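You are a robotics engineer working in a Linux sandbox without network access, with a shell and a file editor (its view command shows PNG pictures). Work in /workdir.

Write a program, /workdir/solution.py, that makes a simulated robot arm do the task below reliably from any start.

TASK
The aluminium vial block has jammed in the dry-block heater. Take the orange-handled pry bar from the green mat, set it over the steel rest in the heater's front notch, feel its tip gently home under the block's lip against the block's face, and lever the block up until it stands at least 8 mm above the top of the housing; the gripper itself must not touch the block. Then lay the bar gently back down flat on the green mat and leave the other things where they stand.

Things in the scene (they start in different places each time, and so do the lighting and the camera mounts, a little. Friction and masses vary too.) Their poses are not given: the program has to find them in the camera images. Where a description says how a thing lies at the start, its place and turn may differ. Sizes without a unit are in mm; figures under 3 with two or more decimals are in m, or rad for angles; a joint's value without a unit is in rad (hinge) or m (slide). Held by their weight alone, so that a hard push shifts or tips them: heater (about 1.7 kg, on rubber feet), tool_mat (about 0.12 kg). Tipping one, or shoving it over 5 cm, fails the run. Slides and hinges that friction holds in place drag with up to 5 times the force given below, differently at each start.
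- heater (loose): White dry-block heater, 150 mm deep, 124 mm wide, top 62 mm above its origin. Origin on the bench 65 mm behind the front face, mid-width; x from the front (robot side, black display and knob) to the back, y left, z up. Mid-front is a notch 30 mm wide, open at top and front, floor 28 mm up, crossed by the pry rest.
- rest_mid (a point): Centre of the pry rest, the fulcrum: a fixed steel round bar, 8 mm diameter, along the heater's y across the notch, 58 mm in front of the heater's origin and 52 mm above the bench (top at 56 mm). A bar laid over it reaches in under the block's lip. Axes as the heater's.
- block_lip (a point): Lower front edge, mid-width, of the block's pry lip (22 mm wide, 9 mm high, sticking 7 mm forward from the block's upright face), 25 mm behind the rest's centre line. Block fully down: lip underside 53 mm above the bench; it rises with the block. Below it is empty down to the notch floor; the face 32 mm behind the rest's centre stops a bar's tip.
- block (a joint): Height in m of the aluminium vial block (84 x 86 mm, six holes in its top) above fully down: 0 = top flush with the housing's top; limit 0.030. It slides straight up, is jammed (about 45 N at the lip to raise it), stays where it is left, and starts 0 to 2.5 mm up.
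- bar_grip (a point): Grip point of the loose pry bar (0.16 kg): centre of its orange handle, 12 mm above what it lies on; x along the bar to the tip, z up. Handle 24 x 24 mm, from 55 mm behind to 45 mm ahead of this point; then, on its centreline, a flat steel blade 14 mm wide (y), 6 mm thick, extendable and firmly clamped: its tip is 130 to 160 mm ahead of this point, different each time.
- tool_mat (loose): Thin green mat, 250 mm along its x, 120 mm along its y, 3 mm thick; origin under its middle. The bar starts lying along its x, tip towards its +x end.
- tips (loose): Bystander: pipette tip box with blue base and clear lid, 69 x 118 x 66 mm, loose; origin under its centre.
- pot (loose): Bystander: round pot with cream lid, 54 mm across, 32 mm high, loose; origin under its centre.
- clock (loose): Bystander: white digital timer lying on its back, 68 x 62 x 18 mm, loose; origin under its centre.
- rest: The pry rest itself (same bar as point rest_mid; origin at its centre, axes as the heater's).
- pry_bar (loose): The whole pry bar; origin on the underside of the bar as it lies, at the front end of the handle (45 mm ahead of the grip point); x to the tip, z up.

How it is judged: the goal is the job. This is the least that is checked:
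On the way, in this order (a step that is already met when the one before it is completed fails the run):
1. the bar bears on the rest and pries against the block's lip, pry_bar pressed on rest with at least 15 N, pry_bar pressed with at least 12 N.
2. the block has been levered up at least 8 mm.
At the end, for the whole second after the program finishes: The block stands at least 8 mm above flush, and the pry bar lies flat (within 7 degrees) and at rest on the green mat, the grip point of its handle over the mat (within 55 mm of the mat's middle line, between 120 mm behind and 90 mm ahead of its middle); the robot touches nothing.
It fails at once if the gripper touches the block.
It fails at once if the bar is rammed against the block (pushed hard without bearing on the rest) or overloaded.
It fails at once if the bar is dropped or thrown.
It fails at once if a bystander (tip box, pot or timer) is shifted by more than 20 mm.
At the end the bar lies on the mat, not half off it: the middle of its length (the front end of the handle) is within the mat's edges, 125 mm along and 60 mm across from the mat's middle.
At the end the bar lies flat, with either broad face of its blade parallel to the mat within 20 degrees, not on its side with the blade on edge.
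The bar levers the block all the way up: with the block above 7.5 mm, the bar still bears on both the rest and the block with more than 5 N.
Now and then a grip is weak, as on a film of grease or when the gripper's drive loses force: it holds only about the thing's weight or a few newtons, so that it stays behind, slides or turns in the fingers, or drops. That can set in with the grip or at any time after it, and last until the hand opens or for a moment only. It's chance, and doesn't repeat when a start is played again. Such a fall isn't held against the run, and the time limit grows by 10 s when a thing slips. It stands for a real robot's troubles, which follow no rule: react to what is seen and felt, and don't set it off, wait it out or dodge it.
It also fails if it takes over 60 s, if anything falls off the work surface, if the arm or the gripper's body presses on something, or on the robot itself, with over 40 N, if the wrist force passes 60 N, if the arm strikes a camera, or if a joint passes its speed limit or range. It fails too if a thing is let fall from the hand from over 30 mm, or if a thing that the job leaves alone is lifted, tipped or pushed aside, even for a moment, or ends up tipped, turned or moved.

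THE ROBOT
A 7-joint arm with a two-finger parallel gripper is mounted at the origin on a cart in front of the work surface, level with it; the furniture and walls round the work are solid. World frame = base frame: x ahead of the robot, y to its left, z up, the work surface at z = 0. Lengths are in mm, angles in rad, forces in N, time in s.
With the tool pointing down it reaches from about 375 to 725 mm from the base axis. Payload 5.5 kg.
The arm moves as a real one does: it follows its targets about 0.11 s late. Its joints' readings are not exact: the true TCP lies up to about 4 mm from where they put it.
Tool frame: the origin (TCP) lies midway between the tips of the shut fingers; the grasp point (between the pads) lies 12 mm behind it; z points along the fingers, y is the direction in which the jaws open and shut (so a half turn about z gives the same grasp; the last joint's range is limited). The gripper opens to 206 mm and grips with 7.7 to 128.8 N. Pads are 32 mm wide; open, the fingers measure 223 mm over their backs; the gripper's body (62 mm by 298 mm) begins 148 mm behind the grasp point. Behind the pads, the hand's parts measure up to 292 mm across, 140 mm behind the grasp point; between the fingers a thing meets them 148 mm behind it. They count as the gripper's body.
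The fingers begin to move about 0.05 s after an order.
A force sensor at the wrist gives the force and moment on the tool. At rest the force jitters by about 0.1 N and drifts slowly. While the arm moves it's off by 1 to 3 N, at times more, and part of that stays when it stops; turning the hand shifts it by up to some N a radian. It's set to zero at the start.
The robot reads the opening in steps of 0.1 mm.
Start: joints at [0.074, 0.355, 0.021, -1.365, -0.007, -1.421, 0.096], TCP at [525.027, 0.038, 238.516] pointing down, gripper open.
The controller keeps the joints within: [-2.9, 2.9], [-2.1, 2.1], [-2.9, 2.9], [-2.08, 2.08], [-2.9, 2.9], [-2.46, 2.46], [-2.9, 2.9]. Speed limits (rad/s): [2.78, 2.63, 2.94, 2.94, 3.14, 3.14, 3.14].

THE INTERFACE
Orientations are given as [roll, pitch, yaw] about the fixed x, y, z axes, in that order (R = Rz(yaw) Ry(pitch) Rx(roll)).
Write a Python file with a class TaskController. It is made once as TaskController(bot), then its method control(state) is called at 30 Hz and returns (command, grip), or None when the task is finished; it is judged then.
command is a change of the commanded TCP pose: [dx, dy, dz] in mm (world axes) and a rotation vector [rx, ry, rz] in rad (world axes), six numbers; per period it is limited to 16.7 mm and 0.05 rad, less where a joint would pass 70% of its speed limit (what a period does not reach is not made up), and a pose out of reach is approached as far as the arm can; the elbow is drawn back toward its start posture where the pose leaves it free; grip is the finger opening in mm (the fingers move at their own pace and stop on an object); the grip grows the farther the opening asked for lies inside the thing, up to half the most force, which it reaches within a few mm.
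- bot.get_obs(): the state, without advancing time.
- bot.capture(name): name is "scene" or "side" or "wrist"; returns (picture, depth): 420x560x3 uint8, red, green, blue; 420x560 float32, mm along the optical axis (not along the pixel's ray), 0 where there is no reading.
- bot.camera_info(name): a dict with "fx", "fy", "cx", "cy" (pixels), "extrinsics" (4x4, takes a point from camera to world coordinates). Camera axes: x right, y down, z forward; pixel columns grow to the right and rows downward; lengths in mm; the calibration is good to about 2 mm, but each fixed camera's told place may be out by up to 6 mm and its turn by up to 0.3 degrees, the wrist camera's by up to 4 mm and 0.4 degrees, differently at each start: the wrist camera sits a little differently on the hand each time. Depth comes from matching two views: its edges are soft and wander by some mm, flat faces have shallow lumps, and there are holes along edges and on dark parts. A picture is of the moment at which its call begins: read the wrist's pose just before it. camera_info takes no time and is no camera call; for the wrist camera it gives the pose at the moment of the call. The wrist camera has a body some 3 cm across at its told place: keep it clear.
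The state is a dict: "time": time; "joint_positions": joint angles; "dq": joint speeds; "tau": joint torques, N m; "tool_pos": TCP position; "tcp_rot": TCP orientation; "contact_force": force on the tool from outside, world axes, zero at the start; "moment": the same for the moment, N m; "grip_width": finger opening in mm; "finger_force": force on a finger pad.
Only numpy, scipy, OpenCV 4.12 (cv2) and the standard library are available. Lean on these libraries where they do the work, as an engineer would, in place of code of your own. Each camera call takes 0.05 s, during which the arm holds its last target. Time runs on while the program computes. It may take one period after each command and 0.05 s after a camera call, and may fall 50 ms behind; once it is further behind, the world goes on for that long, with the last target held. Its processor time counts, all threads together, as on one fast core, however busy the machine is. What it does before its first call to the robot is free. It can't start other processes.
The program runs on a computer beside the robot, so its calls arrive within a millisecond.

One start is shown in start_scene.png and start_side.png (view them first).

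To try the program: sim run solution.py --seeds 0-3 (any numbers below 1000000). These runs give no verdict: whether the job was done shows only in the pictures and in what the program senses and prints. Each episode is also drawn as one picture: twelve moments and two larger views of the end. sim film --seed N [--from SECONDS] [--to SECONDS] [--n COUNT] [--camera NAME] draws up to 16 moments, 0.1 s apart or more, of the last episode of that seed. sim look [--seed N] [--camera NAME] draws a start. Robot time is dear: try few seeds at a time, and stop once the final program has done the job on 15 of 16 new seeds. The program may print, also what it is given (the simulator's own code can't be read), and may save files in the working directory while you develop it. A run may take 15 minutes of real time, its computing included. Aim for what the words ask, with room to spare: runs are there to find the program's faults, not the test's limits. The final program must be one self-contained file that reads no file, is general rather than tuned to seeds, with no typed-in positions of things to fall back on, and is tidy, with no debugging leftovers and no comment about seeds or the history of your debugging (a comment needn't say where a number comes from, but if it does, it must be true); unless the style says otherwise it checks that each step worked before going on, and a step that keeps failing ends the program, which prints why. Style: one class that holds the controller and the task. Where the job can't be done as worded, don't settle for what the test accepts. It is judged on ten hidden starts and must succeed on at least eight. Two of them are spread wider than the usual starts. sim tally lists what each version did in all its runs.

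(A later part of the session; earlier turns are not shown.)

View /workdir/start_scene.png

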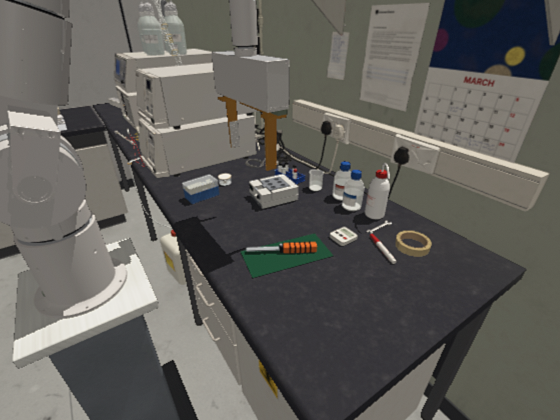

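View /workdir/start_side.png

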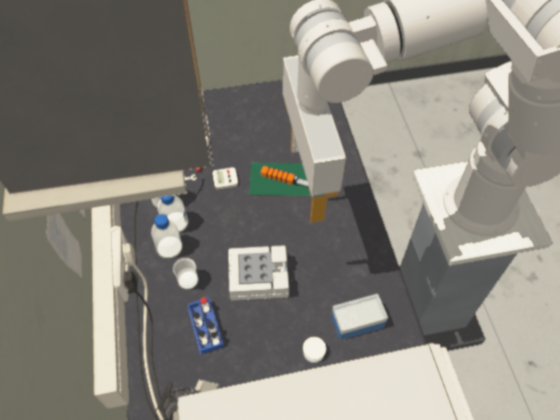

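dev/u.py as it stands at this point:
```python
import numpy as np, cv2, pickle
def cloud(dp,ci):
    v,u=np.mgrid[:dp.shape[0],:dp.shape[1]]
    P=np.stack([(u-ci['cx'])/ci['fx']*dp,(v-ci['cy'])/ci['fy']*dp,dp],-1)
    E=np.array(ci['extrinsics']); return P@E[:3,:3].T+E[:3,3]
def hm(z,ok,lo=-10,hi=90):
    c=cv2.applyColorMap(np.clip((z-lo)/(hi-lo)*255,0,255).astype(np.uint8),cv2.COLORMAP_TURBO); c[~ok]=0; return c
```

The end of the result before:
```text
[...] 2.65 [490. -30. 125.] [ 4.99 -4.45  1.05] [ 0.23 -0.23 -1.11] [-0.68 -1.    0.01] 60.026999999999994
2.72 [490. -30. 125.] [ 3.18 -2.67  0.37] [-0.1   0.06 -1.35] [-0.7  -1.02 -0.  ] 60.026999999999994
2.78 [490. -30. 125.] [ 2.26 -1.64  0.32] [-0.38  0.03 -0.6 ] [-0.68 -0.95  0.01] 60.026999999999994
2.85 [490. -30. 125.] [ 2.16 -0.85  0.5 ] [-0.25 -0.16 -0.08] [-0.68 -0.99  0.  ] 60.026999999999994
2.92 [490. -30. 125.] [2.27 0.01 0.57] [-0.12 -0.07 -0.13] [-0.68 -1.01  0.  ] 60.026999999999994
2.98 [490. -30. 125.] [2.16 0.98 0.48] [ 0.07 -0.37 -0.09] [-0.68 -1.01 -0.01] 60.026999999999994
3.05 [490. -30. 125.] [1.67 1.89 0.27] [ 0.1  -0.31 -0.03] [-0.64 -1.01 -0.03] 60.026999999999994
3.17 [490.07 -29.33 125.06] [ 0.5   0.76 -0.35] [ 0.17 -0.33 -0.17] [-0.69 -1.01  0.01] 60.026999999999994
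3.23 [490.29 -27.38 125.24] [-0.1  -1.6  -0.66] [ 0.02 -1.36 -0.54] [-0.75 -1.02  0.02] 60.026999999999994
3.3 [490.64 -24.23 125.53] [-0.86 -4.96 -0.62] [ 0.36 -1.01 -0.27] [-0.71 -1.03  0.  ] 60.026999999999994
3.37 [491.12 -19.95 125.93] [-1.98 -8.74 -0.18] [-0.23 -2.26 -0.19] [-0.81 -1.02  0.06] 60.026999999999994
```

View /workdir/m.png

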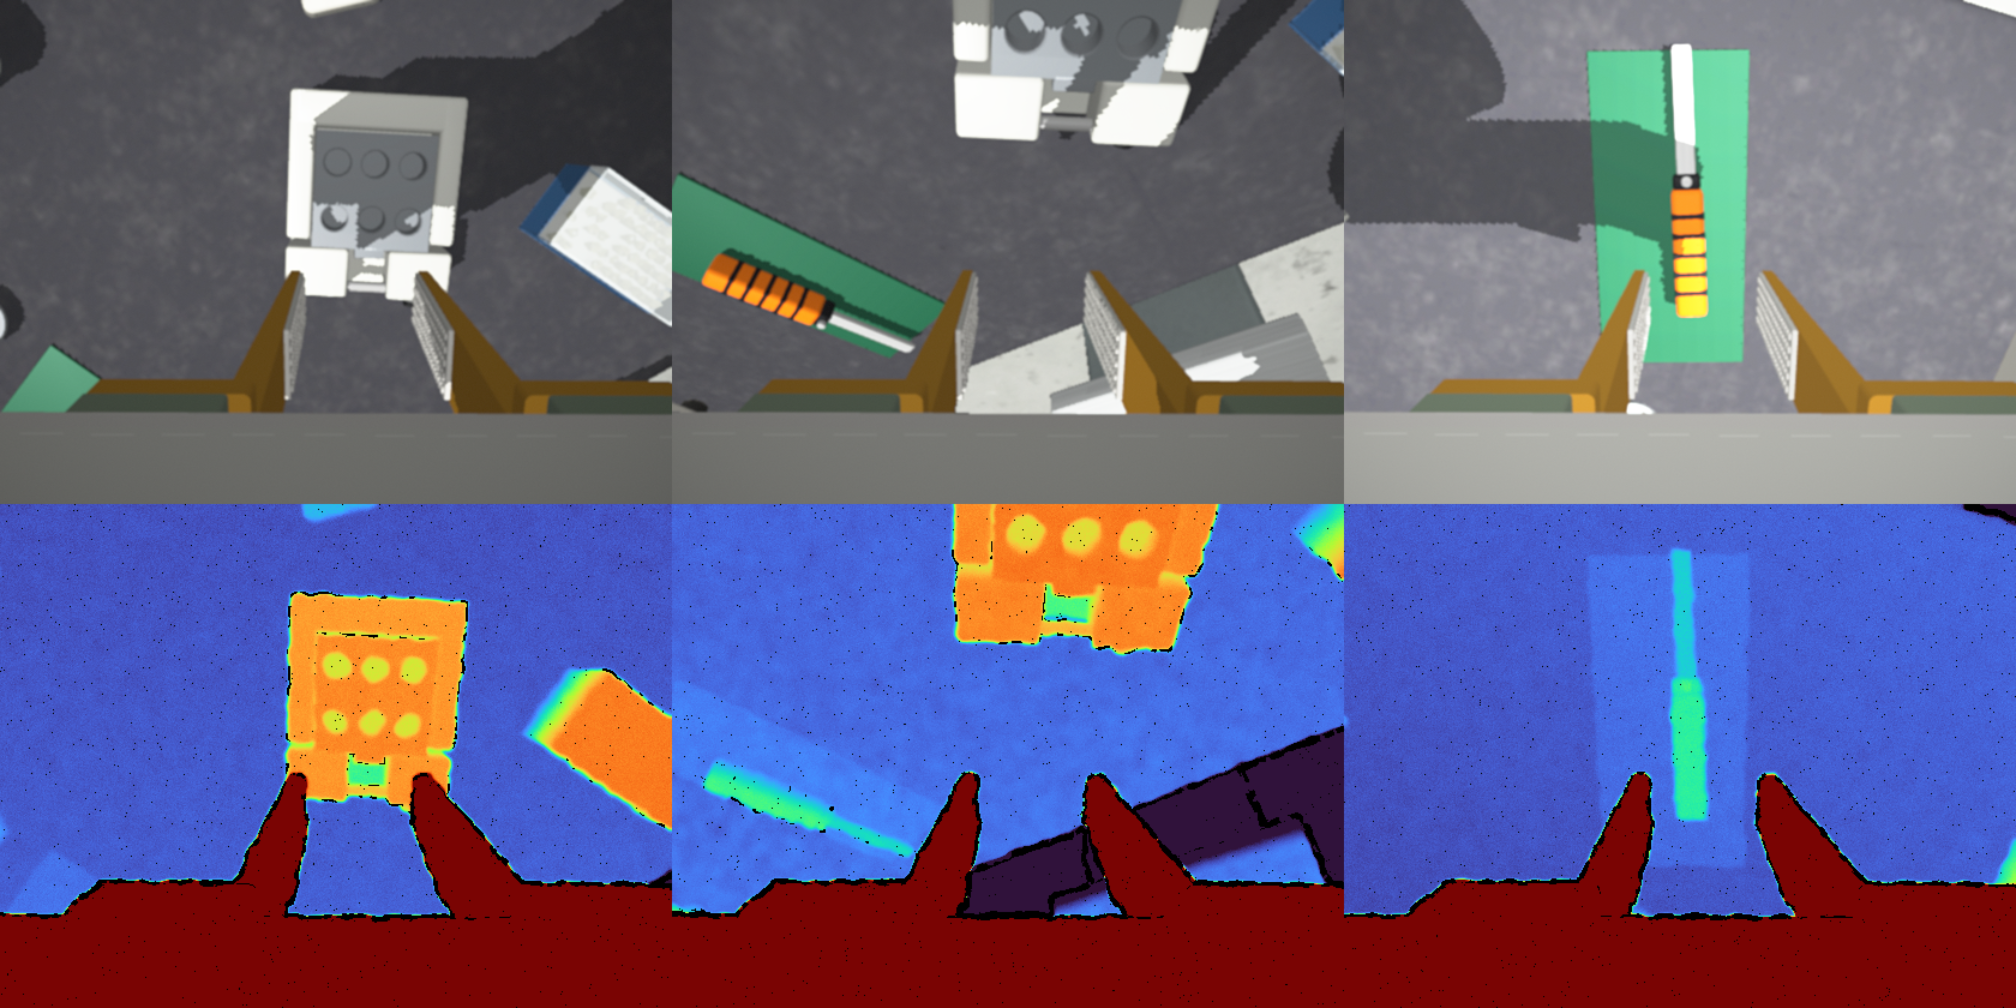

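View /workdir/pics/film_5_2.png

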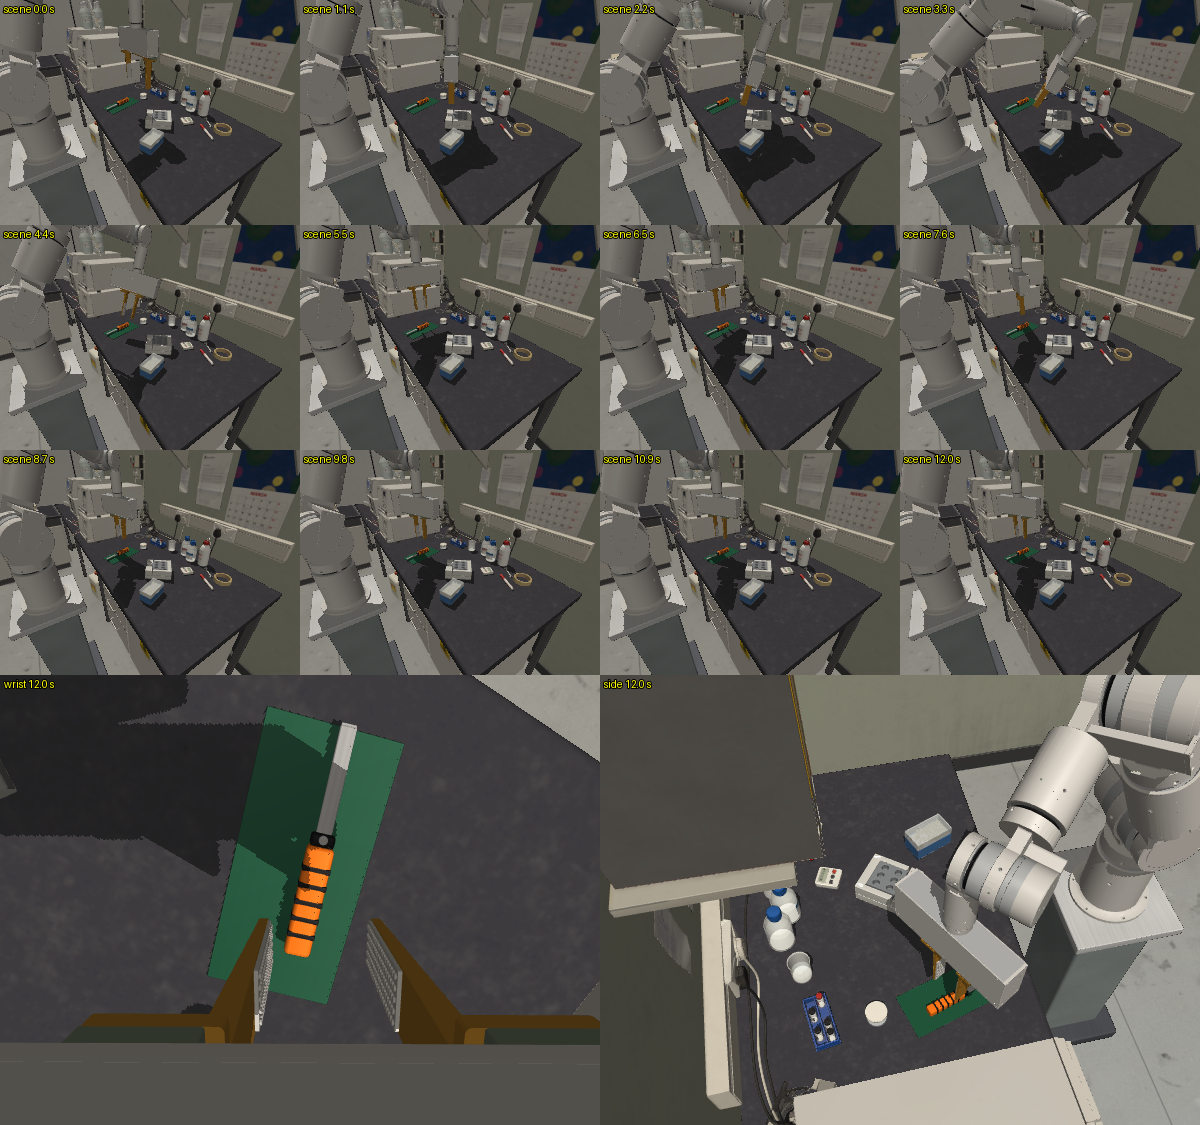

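```bash
cd /workdir; cat > dev/kin.py <<'E'
import numpy as np,pickle
from scipy.spatial.transform import Rotation as Rot
from scipy.optimize import least_squares
np.set_printoptions(precision=2,suppress=True,linewidth=200)
log,_=pickle.load(open('/workdir/dev/p1.pkl','rb'))
Q=np.array([l[0]['joint_positions'] for l in log]);P=np.array([l[0]['tool_pos'] for l in log]);R=Rot.from_euler('xyz',[l[0]['tcp_rot'] for l in log])
import itertools
def chain(Q,sg):
    r=Rot.identity(len(Q));out=[r]
    for i in range(7):
        r=r*Rot.from_euler('zy'[i%2],sg[i]*Q[:,i]);out.append(r)
    return out
best=min(((np.std((chain(Q,sg)[-1].inv()*R).as_matrix(),axis=0).sum(),sg) for sg in itertools.product((1,-1),repeat=7)))
print(best);sg=best[1];C=chain(Q,sg);print((C[-1].inv()*R)[0].as_matrix())
M=[c.as_matrix() for c in C]
cols=[(0,2),(1,0),(1,1),(2,0),(2,2),(3,1),(4,0),(4,2),(5,1),(6,0),(6,2)]
A=np.stack([M[i][:,:,j].ravel() for i,j in cols],1);x=np.linalg.lstsq(A,P.ravel(),rcond=None)[0];print(list(zip(cols,x.round(1))),np.std(A@x-P.ravel()))
# moment vs tilt
Mo=np.array([l[0]['moment'] for l in log]);z=R.apply([0,0,1]);print(np.linalg.lstsq(np.cross(z,[0,0,-1]).reshape(-1,1),Mo.ravel(),rcond=None)[0])
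E
python3 dev/kin.py
```

```text
(np.float64(1.4943044804843425e-15), (1, 1, 1, -1, 1, -1, 1))
[[-1. -0. -0.]
 [ 0. -1. -0.]
 [-0. -0.  1.]]
[((0, 2), np.float64(333.0)), ((1, 0), np.float64(0.0)), ((1, 1), np.float64(99.8)), ((2, 0), np.float64(-0.0)), ((2, 2), np.float64(458.3)), ((3, 1), np.float64(-82.7)), ((4, 0), np.float64(-0.0)), ((4, 2), np.float64(365.4)), ((5, 1), np.float64(-63.8)), ((6, 0), np.float64(-0.0)), ((6, 2), np.float64(469.2))] 2.3470940705411107e-13
[2.34]
```

```bash
cd /workdir; cat > dev/o.py <<'E'
import sys; sys.path.insert(0,'dev')
from u import *
log,pics=pickle.load(open('dev/p1.pkl','rb'))
def ortho(p,c,yaw,z,S=5,W=110,H=110):
    im,dp,ci,_=p; E=np.array(ci['extrinsics']); P=cloud(dp,ci)
    a,b=np.meshgrid(np.arange(-W,W,1/S),np.arange(H,-H,-1/S)); cs,sn=np.cos(yaw),np.sin(yaw)
    X=np.stack([c[0]+cs*a-sn*b,c[1]+sn*a+cs*b,a*0+z],-1); C=(X-E[:3,3])@E[:3,:3]
    u=(C[...,0]/C[...,2]*ci['fx']+ci['cx']).astype('f4');v=(C[...,1]/C[...,2]*ci['fy']+ci['cy']).astype('f4')
    o=[cv2.remap(im[...,::-1].copy(),u,v,1),cv2.remap(hm(P[...,2],dp>0,-5,z+8),u,v,0)]
    for x in o:
        for k in range(-100,101,20):
            cv2.line(x,((k+W)*S,0),((k+W)*S,2*H*S),(255,0,255),1);cv2.line(x,(0,(H-k)*S),(2*W*S,(H-k)*S),(255,0,255),1);cv2.putText(x,str(k),((k+W)*S,12),0,.5,(255,255,255))
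    return np.hstack(o)
P=cloud(*pics[0][1:3]);m=(P[...,2]>50)&(P[...,2]<70);m[:,430:]=0;r=cv2.minAreaRect(P[m][:,:2].astype('f4'));print(r,np.median(P[m][:,2]))
y=np.radians(r[2]-90);c=np.array(r[0])-10*np.array([np.cos(y),np.sin(y)])
A=ortho(pics[0],c,y,61,4,110,80)
P=cloud(*pics[4][1:3]);m=(P[...,2]>10)&(P[...,2]<40);m[:,400:]=0;r=cv2.minAreaRect(P[m][:,:2].astype('f4'));print(r,np.percentile(P[m][:,2],[10,30,60,90]))
B=ortho(pics[4],r[0],np.radians(r[2]+180),27,4,110,40)
cv2.imwrite('m.png',np.vstack([A,B]))
E
python3 dev/o.py
```

View /workdir/m.png

```text
((600.234130859375, -23.1041259765625), (400.85357666015625, 245.25062561035156), 55.19923400878906) 62.0720837757074
((616.6188354492188, 211.01214599609375), (275.25372314453125, 402.85540771484375), 60.965972900390625) [14.19157533 18.50337603 25.91586761 27.65031274]
```

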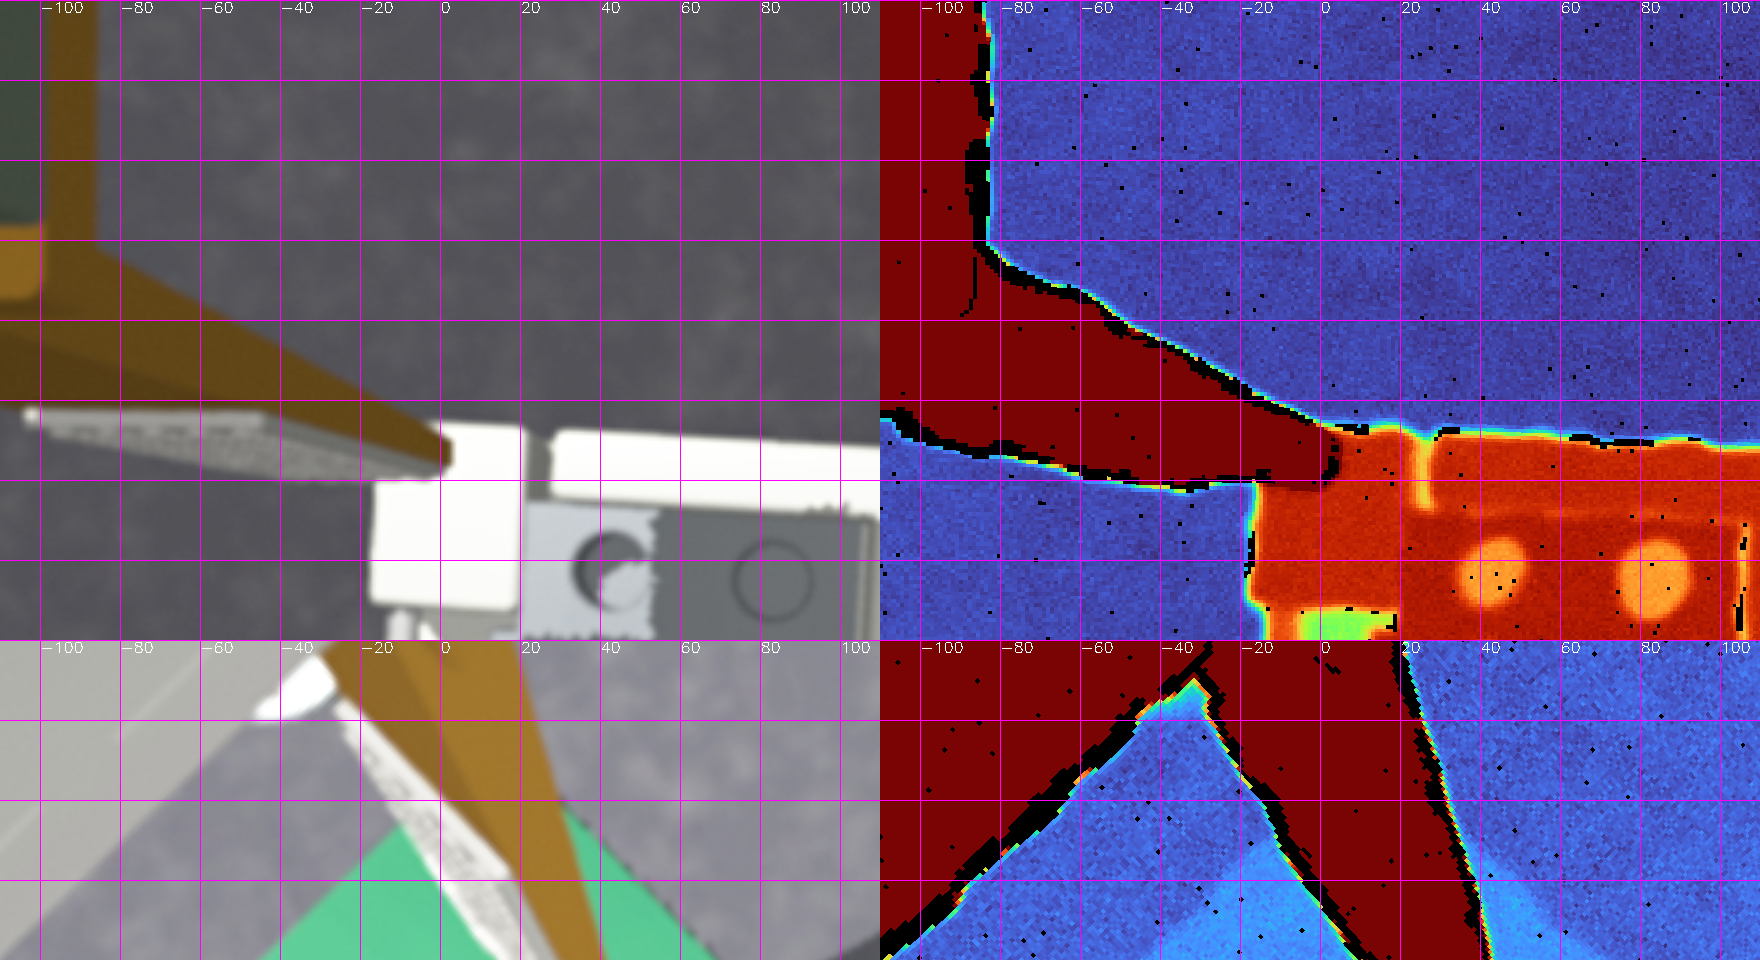

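```bash
cd /workdir; python3 - <<'E'
s=open('dev/o.py').read()
s=s.replace("def ortho","""def big(m):
    n,l,st,_=cv2.connectedComponentsWithStats(cv2.morphologyEx(m.astype('u1'),cv2.MORPH_OPEN,np.ones((3,3))));return l==1+np.argmax(st[1:,4])
def ortho""").replace("m[:,430:]=0;","m=big(m);").replace("m[:,400:]=0;","m=big(m);").replace("r[2]+180","(r[2] if r[1][0]>r[1][1] else r[2]+90)").replace(",27,4,110,40",",27,4,110,30")
open('dev/o.py','w').write(s)
E
python3 dev/o.py
```

View /workdir/m.png

```text
((582.7652587890625, -122.54145812988281), (125.44243621826172, 157.56430053710938), 52.83416748046875) 62.07914787391138
((476.8168029785156, 221.03802490234375), (206.4267120361328, 27.486595153808594), 17.523969650268555) [15.41743557 18.68599236 26.00730413 27.53245019]
```

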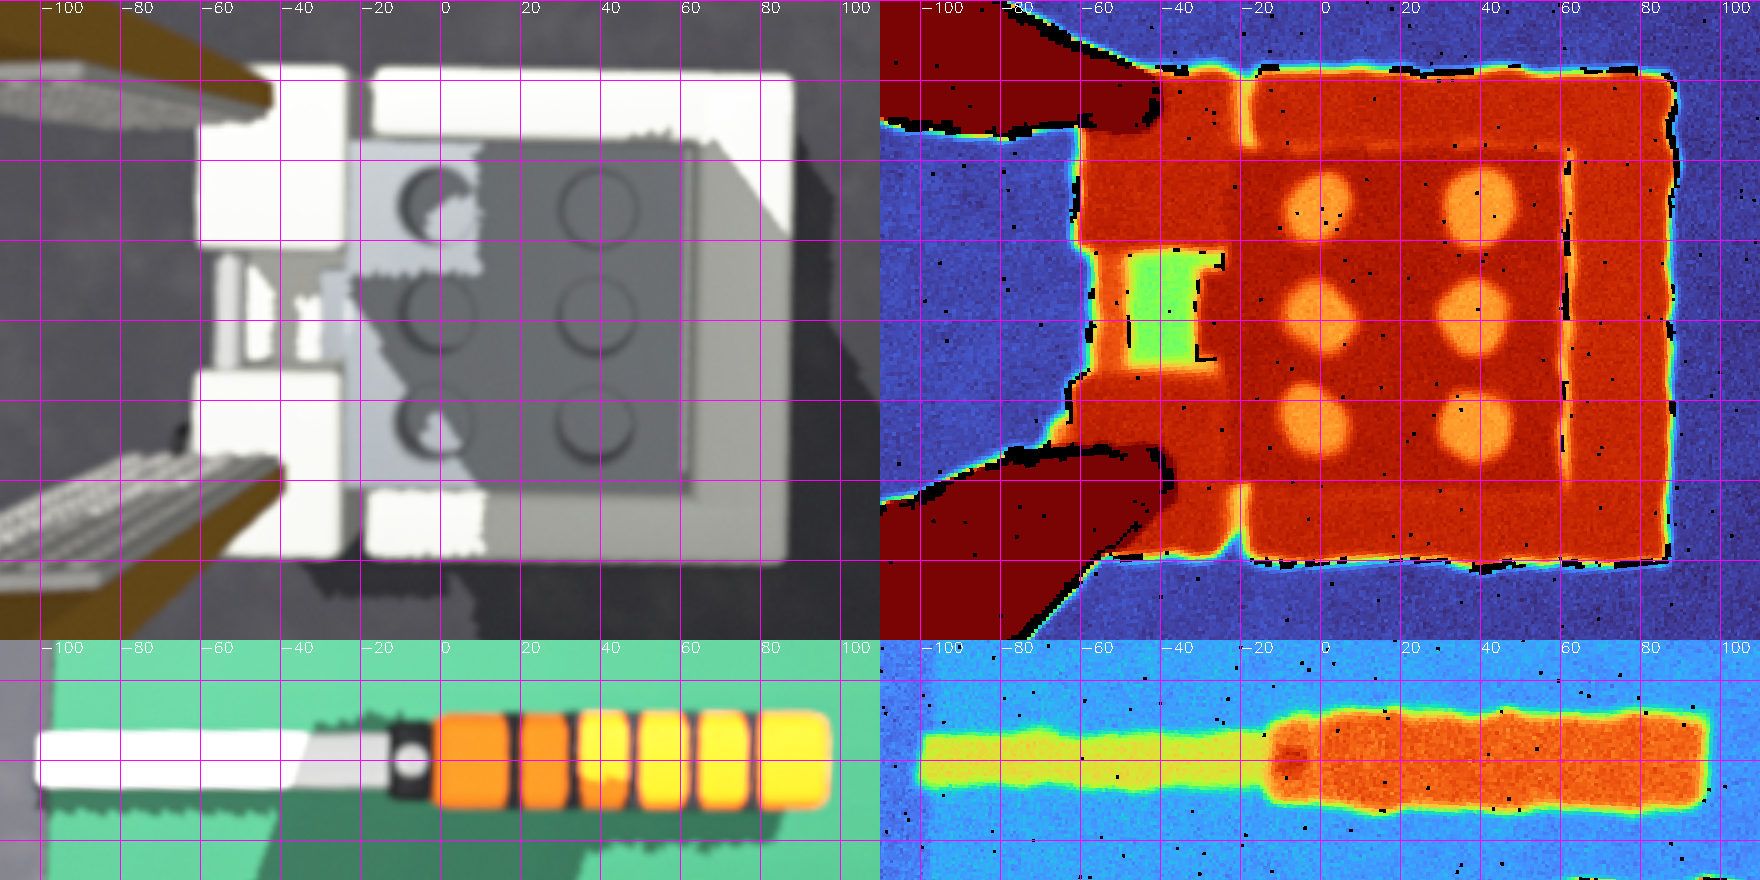

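```bash
cd /workdir; cat > solution.py <<'E'
"""Lever the jammed vial block out of the dry-block heater with the pry bar.

Lengths are in mm, angles in rad, forces in N. A hand pose is the array
[x, y, z, yaw, pitch, roll] of the TCP; the hand's frame has x towards the wrist
camera (and the tip of a held bar) and z up along the fingers. Positive pitch
lowers the tip. Every step of the task is a generator yielding one command a period.
"""
from types import SimpleNamespace

import cv2
import numpy as np
from scipy.optimize import least_squares
from scipy.spatial import cKDTree
from scipy.spatial.transform import Rotation

DT = 1 / 30
DEG = np.pi / 180
FLIP = Rotation.from_euler("x", np.pi)

# Arm and hand
SHOULDER_HEIGHT = 333.0
WRIST_TO_TCP = 469.0
WRIST_REACH = (430.0, 815.0)
SENSOR_TO_TCP = 280.0
BODY_OUTLINE = np.array([[x, y, z] for x in (-31, 31) for y in (-149, -75, 75, 149)
                         for z in (160, 260)], float)
TURNING_RADIUS = 175.0

# Heater, in its own frame
HEATER_TOP = 62.0
REST = np.array([-58.0, 0.0, 52.0])
REST_TO_FACE = 32.0

# Task
ENTRY_PITCH = 33 * DEG
END_PITCH = -7 * DEG
CARRY_HEIGHT = 105.0
OPEN, SHUT = 50.0, 0.0


class TaskController:
    def __init__(self, bot):
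        self.bot = bot
        self.state = bot.get_obs()
        self.pose = np.zeros(6)
        self.pose = self.measured_pose()
        self.grip = self.state["grip_width"]
        self.zero = np.zeros(6)
        self.held = None
        self.steps = self.task()

    def control(self, state):
        self.state = state
        try:
            return next(self.steps), self.grip
        except StopIteration:
            return None
        except RuntimeError as reason:
            self.say(f"giving up: {reason}")
            return None

    def say(self, text):
        print(f"{self.state['time']:5.1f} s  {text}")

    # ------------------------------------------------------------------ task

    def task(self):
        self.survey()
        yield from self.inspect_heater()
        yield from self.fetch_bar()
        yield from self.carry(self.pry_pose(ENTRY_PITCH, 12, 0) + [0, 0, 25, 0, 0, 0])
        self.look_at_held_bar()
        yield from self.seat_bar()
        yield from self.lever()
        yield from self.withdraw()
        yield from self.lay_down()

    def survey(self):
        views = [self.capture(name) for name in ("scene", "side", "wrist")]
        self.map_tall_things(views[:2])
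        points = np.vstack([v.points for v in views])
        z = points[:, 2]
        xy, yaw = self.match_rectangle(points[abs(z - HEATER_TOP) < 9], points[z < 12], 150, 124)
        self.heater = SimpleNamespace(origin=np.r_[xy - 10 * self.heading(yaw)[:2], 0], yaw=yaw)
        self.views = views

    def inspect_heater(self):
        heater = self.heater
        self.grip = 150.0
        xy = heater.origin[:2] - 70 * self.heading(heater.yaw)[:2]
        yield from self.move(np.r_[xy, 160, np.clip(heater.yaw, -0.8, 0.8), 0, 0])
        yield from self.settle()
        view = self.capture("wrist")
        self.fit_heater(view)
        self.say(f"heater {self.heater} block {self.block_height(view):.1f}")

    def fetch_bar(self):
        xy, yaw = self.spot_bar(self.views)
        self.grip = OPEN + 20
        for _ in range(3):
            yield from self.move(self.unwound(np.r_[self.clear_of_tall_things(xy), 135, yaw, 0, 0]))
            yield from self.settle()
            view = self.capture("wrist")
            bar = self.fit_lying_bar(view)
            self.say(f"bar {bar}")
            if bar and abs(self.wrap(bar.yaw - yaw)) < 0.6:
                break
            xy, yaw = bar.grip[:2], bar.yaw
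        self.length = bar.length
        self.find_mat(self.views + [view])
        self.grip = OPEN
        grasp = self.plan_grasp(bar)
        self.say(f"grasp {grasp} mat {self.mat}")
        yield from self.move(grasp + [0, 0, 25, 0, 0, 0])
        yield from self.settle(0.15)
        yield from self.move(grasp, speed=60, ramp=0.3)
        yield from self.settle(0.15)
        self.grip = SHUT
        yield from self.wait(0.6)
        lifted = self.pose.copy()
        lifted[2] += 25
        yield from self.move(lifted, ramp=0.3)
        yield from self.settle(0.15)
        self.look_at_held_bar()

    def plan_grasp(self, bar):
        lean = self.choose_lean()
        axis = self.rotation([0, 0, 0, bar.yaw, bar.pitch, 0]).apply([1, 0, 0])
        for roll in np.array(sorted(range(-14, 15, 2), key=abs)) * DEG:
            pose = np.r_[bar.grip - 12 * axis, bar.yaw, bar.pitch + lean, roll]
            pose[2] += -8.5 + 16 * abs(np.sin(pose[4])) + (OPEN / 2 + 8) * abs(np.sin(roll))
            if self.body_clearance(pose) > 14:
                break
        pose[3] = self.pose[3] + self.wrap(pose[3] - self.pose[3])
        return pose

    def choose_lean(self):
        """Pitch of the hand on the bar that keeps the whole pry stroke within reach."""
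        def margin(lean):
            held = SimpleNamespace(grip=np.array([12.0, 0, 8]), pitch=-lean)
            stroke = [self.pry_pose(ENTRY_PITCH, 12, 25, held), self.pry_pose(END_PITCH, 10, 0, held)]
            return min(min(self.reach_margin(pose) for pose in stroke), 40)
        return max(sorted(np.arange(-16, 17, 2) * DEG, key=abs), key=margin)

    def carry(self, goal):
        up = self.pose.copy()
        up[:2] = self.clear_of_tall_things(up[:2])
        up[2] = max(up[2], CARRY_HEIGHT)
        up[5] = 0
        yield from self.move(up, ramp=0.3)
        over = goal.copy()
        over[2] = max(over[2], CARRY_HEIGHT)
        yield from self.move(over)
        yield from self.settle()

    def pry_pose(self, pitch, reach, gap, held=None):
        """Hand pose with the blade `gap` off the rest and its tip `reach` beyond it."""
        held = held or self.held
        heater = self.heater
        rest = heater.origin + Rotation.from_euler("z", heater.yaw).apply(REST)
        bar = self.rotation([0, 0, 0, heater.yaw, pitch, 0])
        pose = np.r_[0, 0, 0, heater.yaw, pitch - held.pitch, 0]
        pose[:3] = (rest + bar.apply([reach - self.length, 0, 7 + gap])
                    - self.rotation(pose).apply(held.grip))
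        return pose

    def seat_bar(self):
        start = self.pry_pose(ENTRY_PITCH, 12, 0)
        yield from self.move(start + [0, 0, 8, 0, 0, 0], ramp=0.3)
        yield from self.settle(0.4)
        yield from self.tare()
        self.say("down")
        for i in range(90):
            yield self.step(self.pose - [0, 0, 6 * DT, 0, 0, 0])
            if self.bar_load(ENTRY_PITCH)[1] > 3:
                break
        dz = self.pose[2] - start[2]
        self.say(f"rest {dz:.1f}")
        self.heater.origin[2] += dz
        yield from self.wait(0.5)
        reach, gap = 12, 0
        for i in range(150):
            along, normal, _ = self.bar_load(ENTRY_PITCH)
            gap += np.clip(0.5 * (normal - 3), -3, 3) * DT
            reach += 7 * DT
            yield self.step(self.pry_pose(ENTRY_PITCH, reach, gap))
            if along < -5 or reach > 38:
                break
        self.say(f"face {reach:.1f} {gap:.1f}")
        yield from self.wait(0.5)
        self.reach, self.gap = reach - 3, gap
        yield from self.move(self.pry_pose(ENTRY_PITCH, self.reach, self.gap), ramp=0.2)
        yield from self.wait(0.3)

    def lever(self):
        pitch = ENTRY_PITCH
        self.say("lever")
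        while pitch > END_PITCH:
            pitch -= 7 * DEG * DT
            along, normal, moment = self.bar_load(pitch)
            want = 3 if pitch > 20 * DEG else 9
            self.gap += np.clip(0.4 * (normal - want), -3, 3) * DT
            yield self.step(self.pry_pose(pitch, self.reach, self.gap))
            if abs(normal) > 35 or abs(along) > 20:
                break
        self.pitch = pitch
        self.say(f"levered {pitch / DEG:.1f} {self.gap:.1f}")
        yield from self.wait(0.3)
        self.look_at_held_bar()

    def withdraw(self):
        yield from self.move(self.pry_pose(self.pitch + 7 * DEG, self.reach, 0.5), ramp=0.3)
        yield from self.wait(0.2)
        yield from self.move(self.pry_pose(self.pitch + 7 * DEG, 10, 1), ramp=0.3)
        pose = self.pose.copy()
        pose[2] = 130
        pose[4] = 0
        yield from self.move(pose, ramp=0.3)
        pose[:2] += 45 * self.heading(pose[3])[:2]
        yield from self.move(pose, ramp=0.3)
        yield from self.settle()
        view = self.capture("wrist")
        self.say(f"block {self.block_height(view):.1f}")
        self.look_at_held_bar()
        self.fit_heater(view)
        self.say(f"heater {self.heater}")

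    def lay_down(self):
        mat, held = self.mat, self.held
        yaw = mat.yaw
        pose = np.r_[0, 0, 0, yaw, -held.pitch, 0]
        grip = np.r_[mat.centre - (self.length - 55) / 2 * self.heading(yaw)[:2], 15 + self.heater.origin[2]]
        pose[:3] = grip - self.rotation(pose).apply(held.grip)
        yield from self.carry(pose)
        yield from self.move(pose + [0, 0, 10, 0, 0, 0])
        yield from self.settle()
        yield from self.tare()
        for i in range(90):
            yield self.step(self.pose - [0, 0, 10 * DT, 0, 0, 0])
            if self.wrench()[0][2] > 3:
                break
        self.say(f"mat {self.pose[2] - pose[2]:.1f}")
        self.grip = OPEN
        yield from self.wait(0.5)
        yield from self.move(self.pose + [0, 0, 120, 0, 0, 0])
        yield from self.settle()
        self.say(f"bar {self.fit_lying_bar(self.capture('wrist'))}")

    # ---------------------------------------------------------------- motion

    @staticmethod
    def wrap(angle):
        return (angle + np.pi) % (2 * np.pi) - np.pi

    @staticmethod
    def heading(yaw):
        return np.array([np.cos(yaw), np.sin(yaw), 0.0])

    @staticmethod
    def rotation(pose):
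        return Rotation.from_euler("ZYX", pose[3:6])

    def measured_pose(self):
        angles = (Rotation.from_euler("xyz", self.state["tcp_rot"]) * FLIP).as_euler("ZYX")
        angles[0] = self.pose[3] + self.wrap(angles[0] - self.pose[3])
        return np.r_[self.state["tool_pos"], angles]

    def unwound(self, pose):
        """The same pose with the yaw that turns the last joint least."""
        middle = np.arctan2(pose[1], pose[0]) + 5 * DEG
        return np.r_[pose[:3], middle + self.wrap(pose[3] - middle), pose[4:]]

    def reach_margin(self, pose):
        wrist = pose[:3] + self.rotation(pose).apply([0, 0, WRIST_TO_TCP])
        distance = np.linalg.norm(wrist - [0, 0, SHOULDER_HEIGHT])
        return min(distance - WRIST_REACH[0], WRIST_REACH[1] - distance)

    def step(self, pose):
        """The command that takes the target to `pose`."""
        turn = (self.rotation(pose) * self.rotation(self.pose).inv()).as_rotvec()
        command = np.r_[pose[:3] - self.pose[:3], turn]
        self.pose = np.array(pose, float)
        return command

    def wait(self, seconds):
        for _ in range(round(seconds / DT)):
            yield np.zeros(6)

    def move(self, goal, speed=330.0, ramp=0.6):
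        start, change = self.pose.copy(), goal - self.pose
        seconds = max(np.linalg.norm(change[:3]) / speed, np.linalg.norm(change[3:]) / 1.35, ramp)
        rate = np.convolve(np.ones(int(np.ceil(seconds / DT))), np.hanning(round(ramp / DT) + 2)[1:-1])
        for share in np.cumsum(rate) / rate.sum():
            yield self.step(start + share * change)

    def settle(self, seconds=0.25):
        yield from self.wait(seconds)

    # ----------------------------------------------------------------- touch

    def raw_wrench(self):
        """Force and moment at the sensor, without the moment of the hand's own weight."""
        up = self.rotation(self.measured_pose()).apply([0, 0, 1])
        moment = self.state["moment"] - 2.34 * np.cross(up, [0, 0, 1])
        return np.r_[self.state["contact_force"], 1000 * moment]

    def tare(self):
        samples = []
        for _ in range(5):
            samples.append(self.raw_wrench())
            yield np.zeros(6)
        self.zero = np.mean(samples, axis=0)

    def wrench(self):
        """Force, and moment about the TCP in N mm, since the last tare."""
        force, moment = np.split(self.raw_wrench() - self.zero, 2)
        arm = self.rotation(self.pose).apply([0, 0, SENSOR_TO_TCP])
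        return force, moment + np.cross(arm, force)

    def bar_load(self, pitch):
        force, moment = self.wrench()
        bar = self.rotation([0, 0, 0, self.pose[3], pitch, 0]).inv()
        force, moment = bar.apply(force), bar.apply(moment)
        return force[0], force[2], moment[1]

    # ---------------------------------------------------------------- vision

    def capture(self, name):
        """The camera's valid pixels as world points with their colour classes."""
        self.state = self.bot.get_obs()
        hand = self.measured_pose()
        info = self.bot.camera_info(name)
        picture, depth = self.bot.capture(name)
        rows, cols = np.nonzero(depth)
        rays = np.c_[(cols - info["cx"]) / info["fx"], (rows - info["cy"]) / info["fy"], np.ones(len(rows))]
        extrinsics = np.asarray(info["extrinsics"])
        eye = extrinsics[:3, 3]
        points = (rays * depth[rows, cols, None]) @ extrinsics[:3, :3].T + eye
        hue, saturation, value = cv2.cvtColor(picture, cv2.COLOR_RGB2HSV)[rows, cols].T
        view = SimpleNamespace(
            points=points, eye=eye, hand=hand,
            orange=(hue >= 6) & (hue <= 32) & (saturation > 140) & (value > 70),
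            green=(hue > 55) & (hue < 90) & (saturation > 70) & (value > 20),
            steel=(saturation < 60) & (value > 90))
        view.local = (points - hand[:3]) @ self.rotation(hand).as_matrix()
        return view

    @staticmethod
    def bench_plane(view):
        """Coefficients (a, b, c) of the bench z = a x + b y + c, as this view sees it."""
        points = view.points[(abs(view.points[:, 2]) < 12) & ~view.green][::23]
        design = np.c_[points[:, :2], np.ones(len(points))]
        plane = np.array([0, 0, np.median(points[:, 2])])
        for tolerance in (4, 2, 1.5):
            near = abs(design @ plane - points[:, 2]) < tolerance
            plane = np.linalg.lstsq(design[near], points[near, 2], rcond=None)[0]
        return plane

    @staticmethod
    def along_rays(points, eye, level):
        """The points slid along their viewing rays to z = level."""
        return eye + (points - eye) * ((level - eye[2]) / (points[:, 2] - eye[2]))[:, None]

    @staticmethod
    def occupancy(points, cell):
        """Point counts on a grid over the work area, and the cells' x and y."""
        xs, ys = np.arange(250, 951, cell), np.arange(-650, 651, cell)
        index = np.round((points[:, :2] - [xs[0], ys[0]]) / cell).astype(int)
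        index = index[((index >= 0) & (index < [len(xs), len(ys)])).all(axis=1)]
        counts = np.bincount(index[:, 0] * len(ys) + index[:, 1], minlength=len(xs) * len(ys))
        return counts.reshape(len(xs), len(ys)), xs, ys

    def match_rectangle(self, inside, outside, length, width):
        """Centre and yaw (within a quarter turn of x) of a rectangle made of the `inside` points."""
        cell = 5
        hits, xs, ys = self.occupancy(inside, cell)
        misses = self.occupancy(outside, cell)[0]
        evidence = ((hits - misses) / np.maximum(hits + misses, 1)).astype(np.float32)
        span = np.arange(-30, 31) * cell
        x, y = np.meshgrid(span, span, indexing="ij")
        best = (-np.inf,)
        for yaw in np.arange(-90, 90, 4) * DEG:
            beyond = np.maximum(abs(x * np.cos(yaw) + y * np.sin(yaw)) - length / 2,
                                abs(y * np.cos(yaw) - x * np.sin(yaw)) - width / 2)
            kernel = np.clip(-beyond / 3, -1, 1) * (beyond < 12)
            score = cv2.filter2D(evidence, -1, kernel.astype(np.float32), borderType=cv2.BORDER_CONSTANT)
            i, j = np.unravel_index(score.argmax(), score.shape)
            best = max(best, (score[i, j], xs[i], ys[j], yaw))
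        return np.array(best[1:3], float), best[3]

    def map_tall_things(self, views):
        """Where things stand that are tall enough to meet the gripper's body."""
        points = np.vstack([v.points[np.hypot(*v.local[:, :2].T) > 230] for v in views])
        counts, xs, ys = self.occupancy(points[(points[:, 2] > 140) & (points[:, 2] < 450)], 8)
        i, j = np.nonzero(counts >= 12)
        self.tall = cKDTree(np.vstack([np.c_[xs[i], ys[j]], [1e4, 0]]))

    def body_clearance(self, pose):
        return self.tall.query((pose[:3] + self.rotation(pose).apply(BODY_OUTLINE))[:, :2])[0].min()

    def clear_of_tall_things(self, xy):
        """The nearest place at which the hand and bar can turn freely."""
        for _ in range(5):
            distance, index = self.tall.query(xy)
            if distance < TURNING_RADIUS:
                xy = xy + (xy - self.tall.data[index]) * (TURNING_RADIUS / distance - 1)
        return xy

    def find_mat(self, views):
        points = np.vstack([v.points for v in views])
        green = np.concatenate([v.green for v in views])
        low = abs(points[:, 2]) < 11
        centre, yaw = self.match_rectangle(points[low & green], points[low & ~green], 250, 120)
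        self.mat = SimpleNamespace(centre=centre, yaw=yaw)

    def in_heater_frame(self, points):
        return (points - self.heater.origin) @ Rotation.from_euler("z", self.heater.yaw).as_matrix()

    def fit_heater(self, view):
        """Refine the heater's pose by fitting the outline of its top to a wrist view."""
        points = view.points[(np.hypot(*(view.points - self.heater.origin)[:, :2].T) < 135)
                             & (view.points[:, 2] < 90)][::2]
        level = np.percentile(points[abs(points[:, 2] - HEATER_TOP) < 9, 2], 30)
        is_top = points[:, 2] > level - 18
        flat = self.along_rays(points, view.eye, level)[:, :2]

        def outline(guess, xy):
            x, y = ((xy - guess[:2]) @ Rotation.from_euler("z", guess[2]).as_matrix()[:2, :2]).T
            housing = np.minimum(75 - abs(x - 10), 62 - abs(y))
            notch = np.minimum(10.5 - abs(x + 43.5), 15 - abs(y))
            return np.minimum(housing, -notch)

        def fit(guess, band, softness, stride):
            near = np.flatnonzero(abs(outline(guess, flat)) < band)[::stride]
            result = least_squares(
                lambda g: 0.5 + 0.5 * np.tanh(outline(g, flat[near]) / softness) - is_top[near],
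                guess, x_scale=[1, 1, 0.01], max_nfev=12)
            return result.x

        def misfit(guess):
            inside = outline(guess, flat)
            return np.mean(((inside > 0) != is_top)[abs(inside) < 8])

        centre = self.heater.origin[:2] + 10 * self.heading(self.heater.yaw)[:2]
        yaws = self.wrap(self.heater.yaw + np.arange(4) * np.pi / 2)
        guesses = [fit(np.r_[centre - 10 * self.heading(yaw)[:2], yaw], 22, 6, 4)
                   for yaw in yaws if abs(yaw) < 100 * DEG]
        best = fit(min(guesses, key=misfit), 6, 1.5, 1)
        self.heater = SimpleNamespace(origin=np.r_[best[:2], level - HEATER_TOP], yaw=best[2])
        x, y, z = self.in_heater_frame(points).T
        cheeks = (abs(x + 46) < 12) & (abs(abs(y) - 39) < 17) & (abs(z - HEATER_TOP) < 6)
        self.heater.origin[2] += np.median(z[cheeks]) - HEATER_TOP
        self.heater.misfit = misfit(best)

    def block_height(self, view):
        """Height of the block's top over the housing beside it, or None if they are not in view."""
        x, y, z = self.in_heater_frame(view.points).T
        near = (z > HEATER_TOP - 6) & (z < HEATER_TOP + 33)
        block = near & (abs(x - 16) < 38) & (abs(abs(y) - 26) < 13)
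        block &= np.hypot(abs(x - 16) - 20, abs(y) - 27) > 13
        housing = near & (abs(x - 5) < 60) & (abs(abs(y) - 53) < 5)
        if block.sum() < 80 or housing.sum() < 80:
            return None
        return np.median(z[block]) - np.median(z[housing])

    def handle_points(self, views):
        """The largest cluster of orange points over the bench, fingers left out."""
        points = np.vstack([v.points[v.orange & (v.local[:, 2] < -15)] for v in views])
        points = points[(points[:, 2] > 5) & (points[:, 2] < 130)]
        counts, xs, ys = self.occupancy(points, 5)
        count, labels = cv2.connectedComponents(cv2.dilate((counts > 0).astype(np.uint8), np.ones((3, 3))))
        if count < 2:
            return None
        i, j = np.nonzero(labels == 1 + np.bincount(labels.ravel(), counts.ravel())[1:].argmax())
        points = points[cKDTree(np.c_[xs[i], ys[j]]).query(points[:, :2])[0] < 5]
        return points if len(points) > 25 else None

    def spot_bar(self, views):
        """Rough place of the handle and direction of the tip, or None."""
        handle = self.handle_points(views)
        if handle is None:
            return None
        centre = handle.mean(axis=0)
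        axis = np.linalg.svd((handle - centre)[:, :2], full_matrices=False)[2][0]
        steel = np.vstack([v.points[v.steel & (v.local[:, 2] < -15)] for v in views]) - centre
        along, across = steel[:, :2] @ axis, steel[:, :2] @ [-axis[1], axis[0]]
        raised = steel[:, 2] + centre[2] > 9
        blade = raised & (abs(along) > 60) & (abs(along) < 125)
        side = np.sign(along[blade]) @ np.select([abs(across[blade]) < 10, abs(across[blade]) < 25], [1, -0.6])
        axis = axis if side >= 0 else -axis
        return centre[:2], np.arctan2(axis[1], axis[0])

    def fit_bar(self, points, eye, orange):
        """Fit the bar to points in a frame whose x-z plane nearly holds its centreline."""
        top = points[orange & (abs(points[:, 1]) < 7) & (np.linalg.norm(points, axis=1) < 105)]
        if len(top) < 150:
            return None
        near = np.ones(len(top), bool)
        for tolerance in (8, 4, 2, 1.5):
            centre = top[near].mean(axis=0) * [1, 0, 1]
            x, z = np.linalg.svd((top[near] - centre)[:, ::2], full_matrices=False)[2][0]
            pitch = (np.arctan2(-z, x) + 60 * DEG) % np.pi - 60 * DEG
            axes = Rotation.from_euler("y", pitch).as_matrix()
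            near = abs((top - centre) @ axes[:, 2]) < tolerance
            if near.sum() < 100:
                return None
        close = (abs(points[:, 1]) < 30) & (np.linalg.norm(points, axis=1) < 240)
        local, eye, orange = (points[close] - centre) @ axes, (eye - centre) @ axes, orange[close]
        handle = self.along_rays(local[orange & (abs(local[:, 1]) < 7) & (abs(local[:, 2] + 8) < 14)], eye, 0)
        grip_x = np.percentile(handle[abs(handle[:, 0]) < 75, 0], 0.5) + 54.5
        x, y, z = (local - [grip_x, 0, 0]).T
        stem = (x > 68) & (x < 120) & (abs(y) < 16) & (abs(z + 8) < 6)
        bar = SimpleNamespace(grip=centre + axes @ [grip_x, 0, -12], pitch=pitch,
                              blade_y=None, length=None, blade_width=None)
        if stem.sum() < 60:
            return bar
        drop = np.median(z[stem & (abs(y - np.median(y[stem])) < 3)])
        blade = self.along_rays(local[(abs(z - drop) < 4.5) & (x > 68) & (x < 175)], eye, drop) - [grip_x, 0, 0]
        blade = blade[abs(blade[:, 1] - np.median(y[stem])) < 12]
        left, right = np.percentile(blade[blade[:, 0] < 120, 1], [5, 95])
        bar.blade_y, bar.blade_width = (left + right) / 2, (right - left) / 0.9
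        bar.length = np.percentile(blade[abs(blade[:, 1] - bar.blade_y) < 5, 0], 99) + 0.8
        bar.drop = drop
        return bar

    def fit_lying_bar(self, view):
        """Grip point, yaw, pitch and length of the loose bar from a wrist view, or None."""
        spot = self.spot_bar([view])
        if spot is None:
            return None
        xy, yaw = spot
        free = view.local[:, 2] < -15
        origin = np.r_[xy, np.median(self.handle_points([view])[:, 2])]
        for _ in range(2):
            axes = Rotation.from_euler("z", yaw).as_matrix()
            points, eye = (view.points[free] - origin) @ axes, (view.eye - origin) @ axes
            bar = self.fit_bar(points, eye, view.orange[free])
            if bar is None or bar.length is None:
                return None
            local = (points - bar.grip) @ Rotation.from_euler("y", bar.pitch).as_matrix()
            top = (abs(local[:, 0] + 5) < 45) & (abs(local[:, 1]) < 20) & (abs(local[:, 2] - 12) < 4)
            bar.grip[1] = np.percentile(local[top, 1], [5, 95]).mean()
            origin = origin + axes @ bar.grip
            yaw += (bar.blade_y - bar.grip[1]) / 99
        bar.grip, bar.yaw = origin, self.wrap(yaw)
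        return bar

    def look_at_held_bar(self):
        view = self.capture("wrist")
        eye = self.rotation(view.hand).inv().apply(view.eye - view.hand[:3])
        bar = self.fit_bar(view.local, eye, view.orange & (view.local[:, 2] < 80))
        bar.grip[1] = bar.blade_y
        self.say(f"held {bar} {self.state['grip_width']} {self.state['finger_force']}")
        self.held = bar
E
cat > dev/wrap.py <<'E'

import pickle as _pk, os as _os, time as _tm
np.set_printoptions(precision=2,suppress=True,linewidth=200)
_Base=TaskController
class _Bot:
    def __init__(s,b,p): s.b=b; s.p=p
    def get_obs(s): return s.b.get_obs()
    def camera_info(s,n): return s.b.camera_info(n)
    def capture(s,n):
        ci=s.b.camera_info(n); st=s.b.get_obs(); r=s.b.capture(n); s.p.append((n,*r,ci,st)); return r
class TaskController(_Base):
    def __init__(s,bot):
        s._pics=[]; s._log=[]; s._msg=[]
        super().__init__(_Bot(bot,s._pics))
    def say(s,t):
        s._msg.append((s.state['time'],t)); super().say(t)
    def control(s,st):
        s._log.append((st,s.pose.copy(),s.zero.copy(),s.grip,getattr(getattr(s,'held',None),'pitch',0)))
        try: r=super().control(st)
        except Exception:
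            import traceback; print(traceback.format_exc()); r=None
        if r is None:
            tag='%d_%d'%(int(_tm.time())%100000,_os.getpid()%1000)
            _pk.dump((s._log,s._pics,s._msg),open(f'/workdir/dev/logs/{tag}.pkl','wb')); print('log',tag)
        return r
E
mkdir -p dev/logs
cat > dev/run.sh <<'E'
cd /workdir; cat solution.py dev/wrap.py $2 > dev/t.py; sim run dev/t.py --seeds $1
E
cat > dev/off.py <<'E'
import sys,pickle,time; sys.path.insert(0,'/workdir')
import numpy as np; np.set_printoptions(precision=2,suppress=True,linewidth=200)
from solution import *
class B:
    def set(s,n,im,dp,ci,st): s.d={n:(im,dp,ci)}; s.st=st
    def get_obs(s): return s.st
    def camera_info(s,n): return s.d[n][2]
    def capture(s,n): return s.d[n][:2]
if __name__=='__main__':
  for k in (0,2,3,1):
    d=pickle.load(open(f'/workdir/dev/p0_{k}.pkl','rb')); b=B(); b.d=d; b.st=d['st']; c=TaskController(b); t=time.process_time(); c.survey(); c.find_mat(c.views)
    print(c.heater,c.spot_bar(c.views),c.mat,time.process_time()-t,c.clear_of_tall_things(np.array([490.,360])),c.tall.query([[520,-300],[520,0],[600,300],[420,200]])[0])
  log,pics=pickle.load(open('/workdir/dev/p1.pkl','rb'))
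  for i in (0,1):
    b.set('wrist',*pics[i]); v=c.capture('wrist'); t=time.process_time(); c.fit_heater(v); print(c.heater,c.block_height(v),time.process_time()-t)
  for i in (2,3,4,5):
    b.set('wrist',*pics[i]); v=c.capture('wrist'); t=time.process_time(); print(c.fit_lying_bar(v),time.process_time()-t)
E
OMP_NUM_THREADS=1 python3 dev/off.py
```

```text
namespace(origin=array([675.49, -11.91,   0.  ]), yaw=np.float64(-0.3141592653589793)) (array([486.24, 358.13]), np.float64(-3.1021986983054393)) namespace(centre=array([505., 345.]), yaw=np.float64(0.24434609527920614)) 0.2798495449999999 [496.72 320.84] [375.03 414.55 202.01 294.01]
namespace(origin=array([670.05,  48.95,   0.  ]), yaw=np.float64(0.10471975511965978)) (array([ 485.17, -314.96]), np.float64(0.15747416396520186)) namespace(centre=array([ 535., -325.]), yaw=np.float64(0.24434609527920614)) 0.24271956299999997 [490. 319.] [380.79 417.78 194.83 295.53]
namespace(origin=array([665.15, -68.26,   0.  ]), yaw=np.float64(-0.17453292519943295)) (array([617.25, 267.94]), np.float64(2.880853843674847)) namespace(centre=array([595., 300.]), yaw=np.float64(-0.17453292519943295)) 0.2533490279999999 [492.43 319.31] [375.03 410.71 202.01 294.06]
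namespace(origin=array([ 577.12, -118.84,    0.  ]), yaw=np.float64(-0.6632251157578453)) (array([523.37, 233.89]), np.float64(-2.8096728063073444)) namespace(centre=array([500., 215.]), yaw=np.float64(0.24434609527920614)) 0.2525130769999999 [490. 327.] [375.03 410.71 198.49 294.06]
namespace(origin=array([ 578.12, -116.96,    0.19]), yaw=np.float64(-0.6691616322808409), misfit=np.float64(0.07530017152658662)) 2.0656994876623003 0.03196743200000007
namespace(origin=array([ 581.31, -118.82,    2.28]), yaw=np.float64(-0.6667255951694341), misfit=np.float64(0.11315326833945981)) 1.967114687642578 0.033349532000000126
namespace(grip=array([516.79, 231.25,  15.02]), pitch=np.float64(-0.0009509450248175177), blade_y=np.float64(0.09283964015026491), length=np.float64(144.6348547066354), blade_width=np.float64(12.666855862698403), drop=np.float64(-8.762826926964637), yaw=np.float64(-2.833466189370312)) 0.03484342299999987
namespace(grip=array([516.86, 232.87,  15.07]), pitch=np.float64(-0.001792567691571323), blade_y=np.float64(-0.03933738077082083), length=np.float64(143.46720730969517), blade_width=np.float64(11.568430795607764), drop=np.float64(-8.623806198438265), yaw=np.float64(-2.8380392665212457)) 0.03338882199999982
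namespace(grip=array([516.45, 233.33,  14.87]), pitch=np.float64(-0.003435089510336775), blade_y=np.float64(-0.008921220140639896), length=np.float64(142.25519232306794), blade_width=np.float64(12.535769035444243), drop=np.float64(-8.590301734012822), yaw=np.float64(-2.8376477322655043)) 0.03357665200000004
namespace(grip=array([516.02, 233.48,  15.04]), pitch=np.float64(-0.0064116361587329695), blade_y=np.float64(-0.02938058585012593), length=np.float64(141.88568192517857), blade_width=np.float64(12.89132813290587), drop=np.float64(-8.992899019111231), yaw=np.float64(-2.843859158832945)) 0.032610582
```

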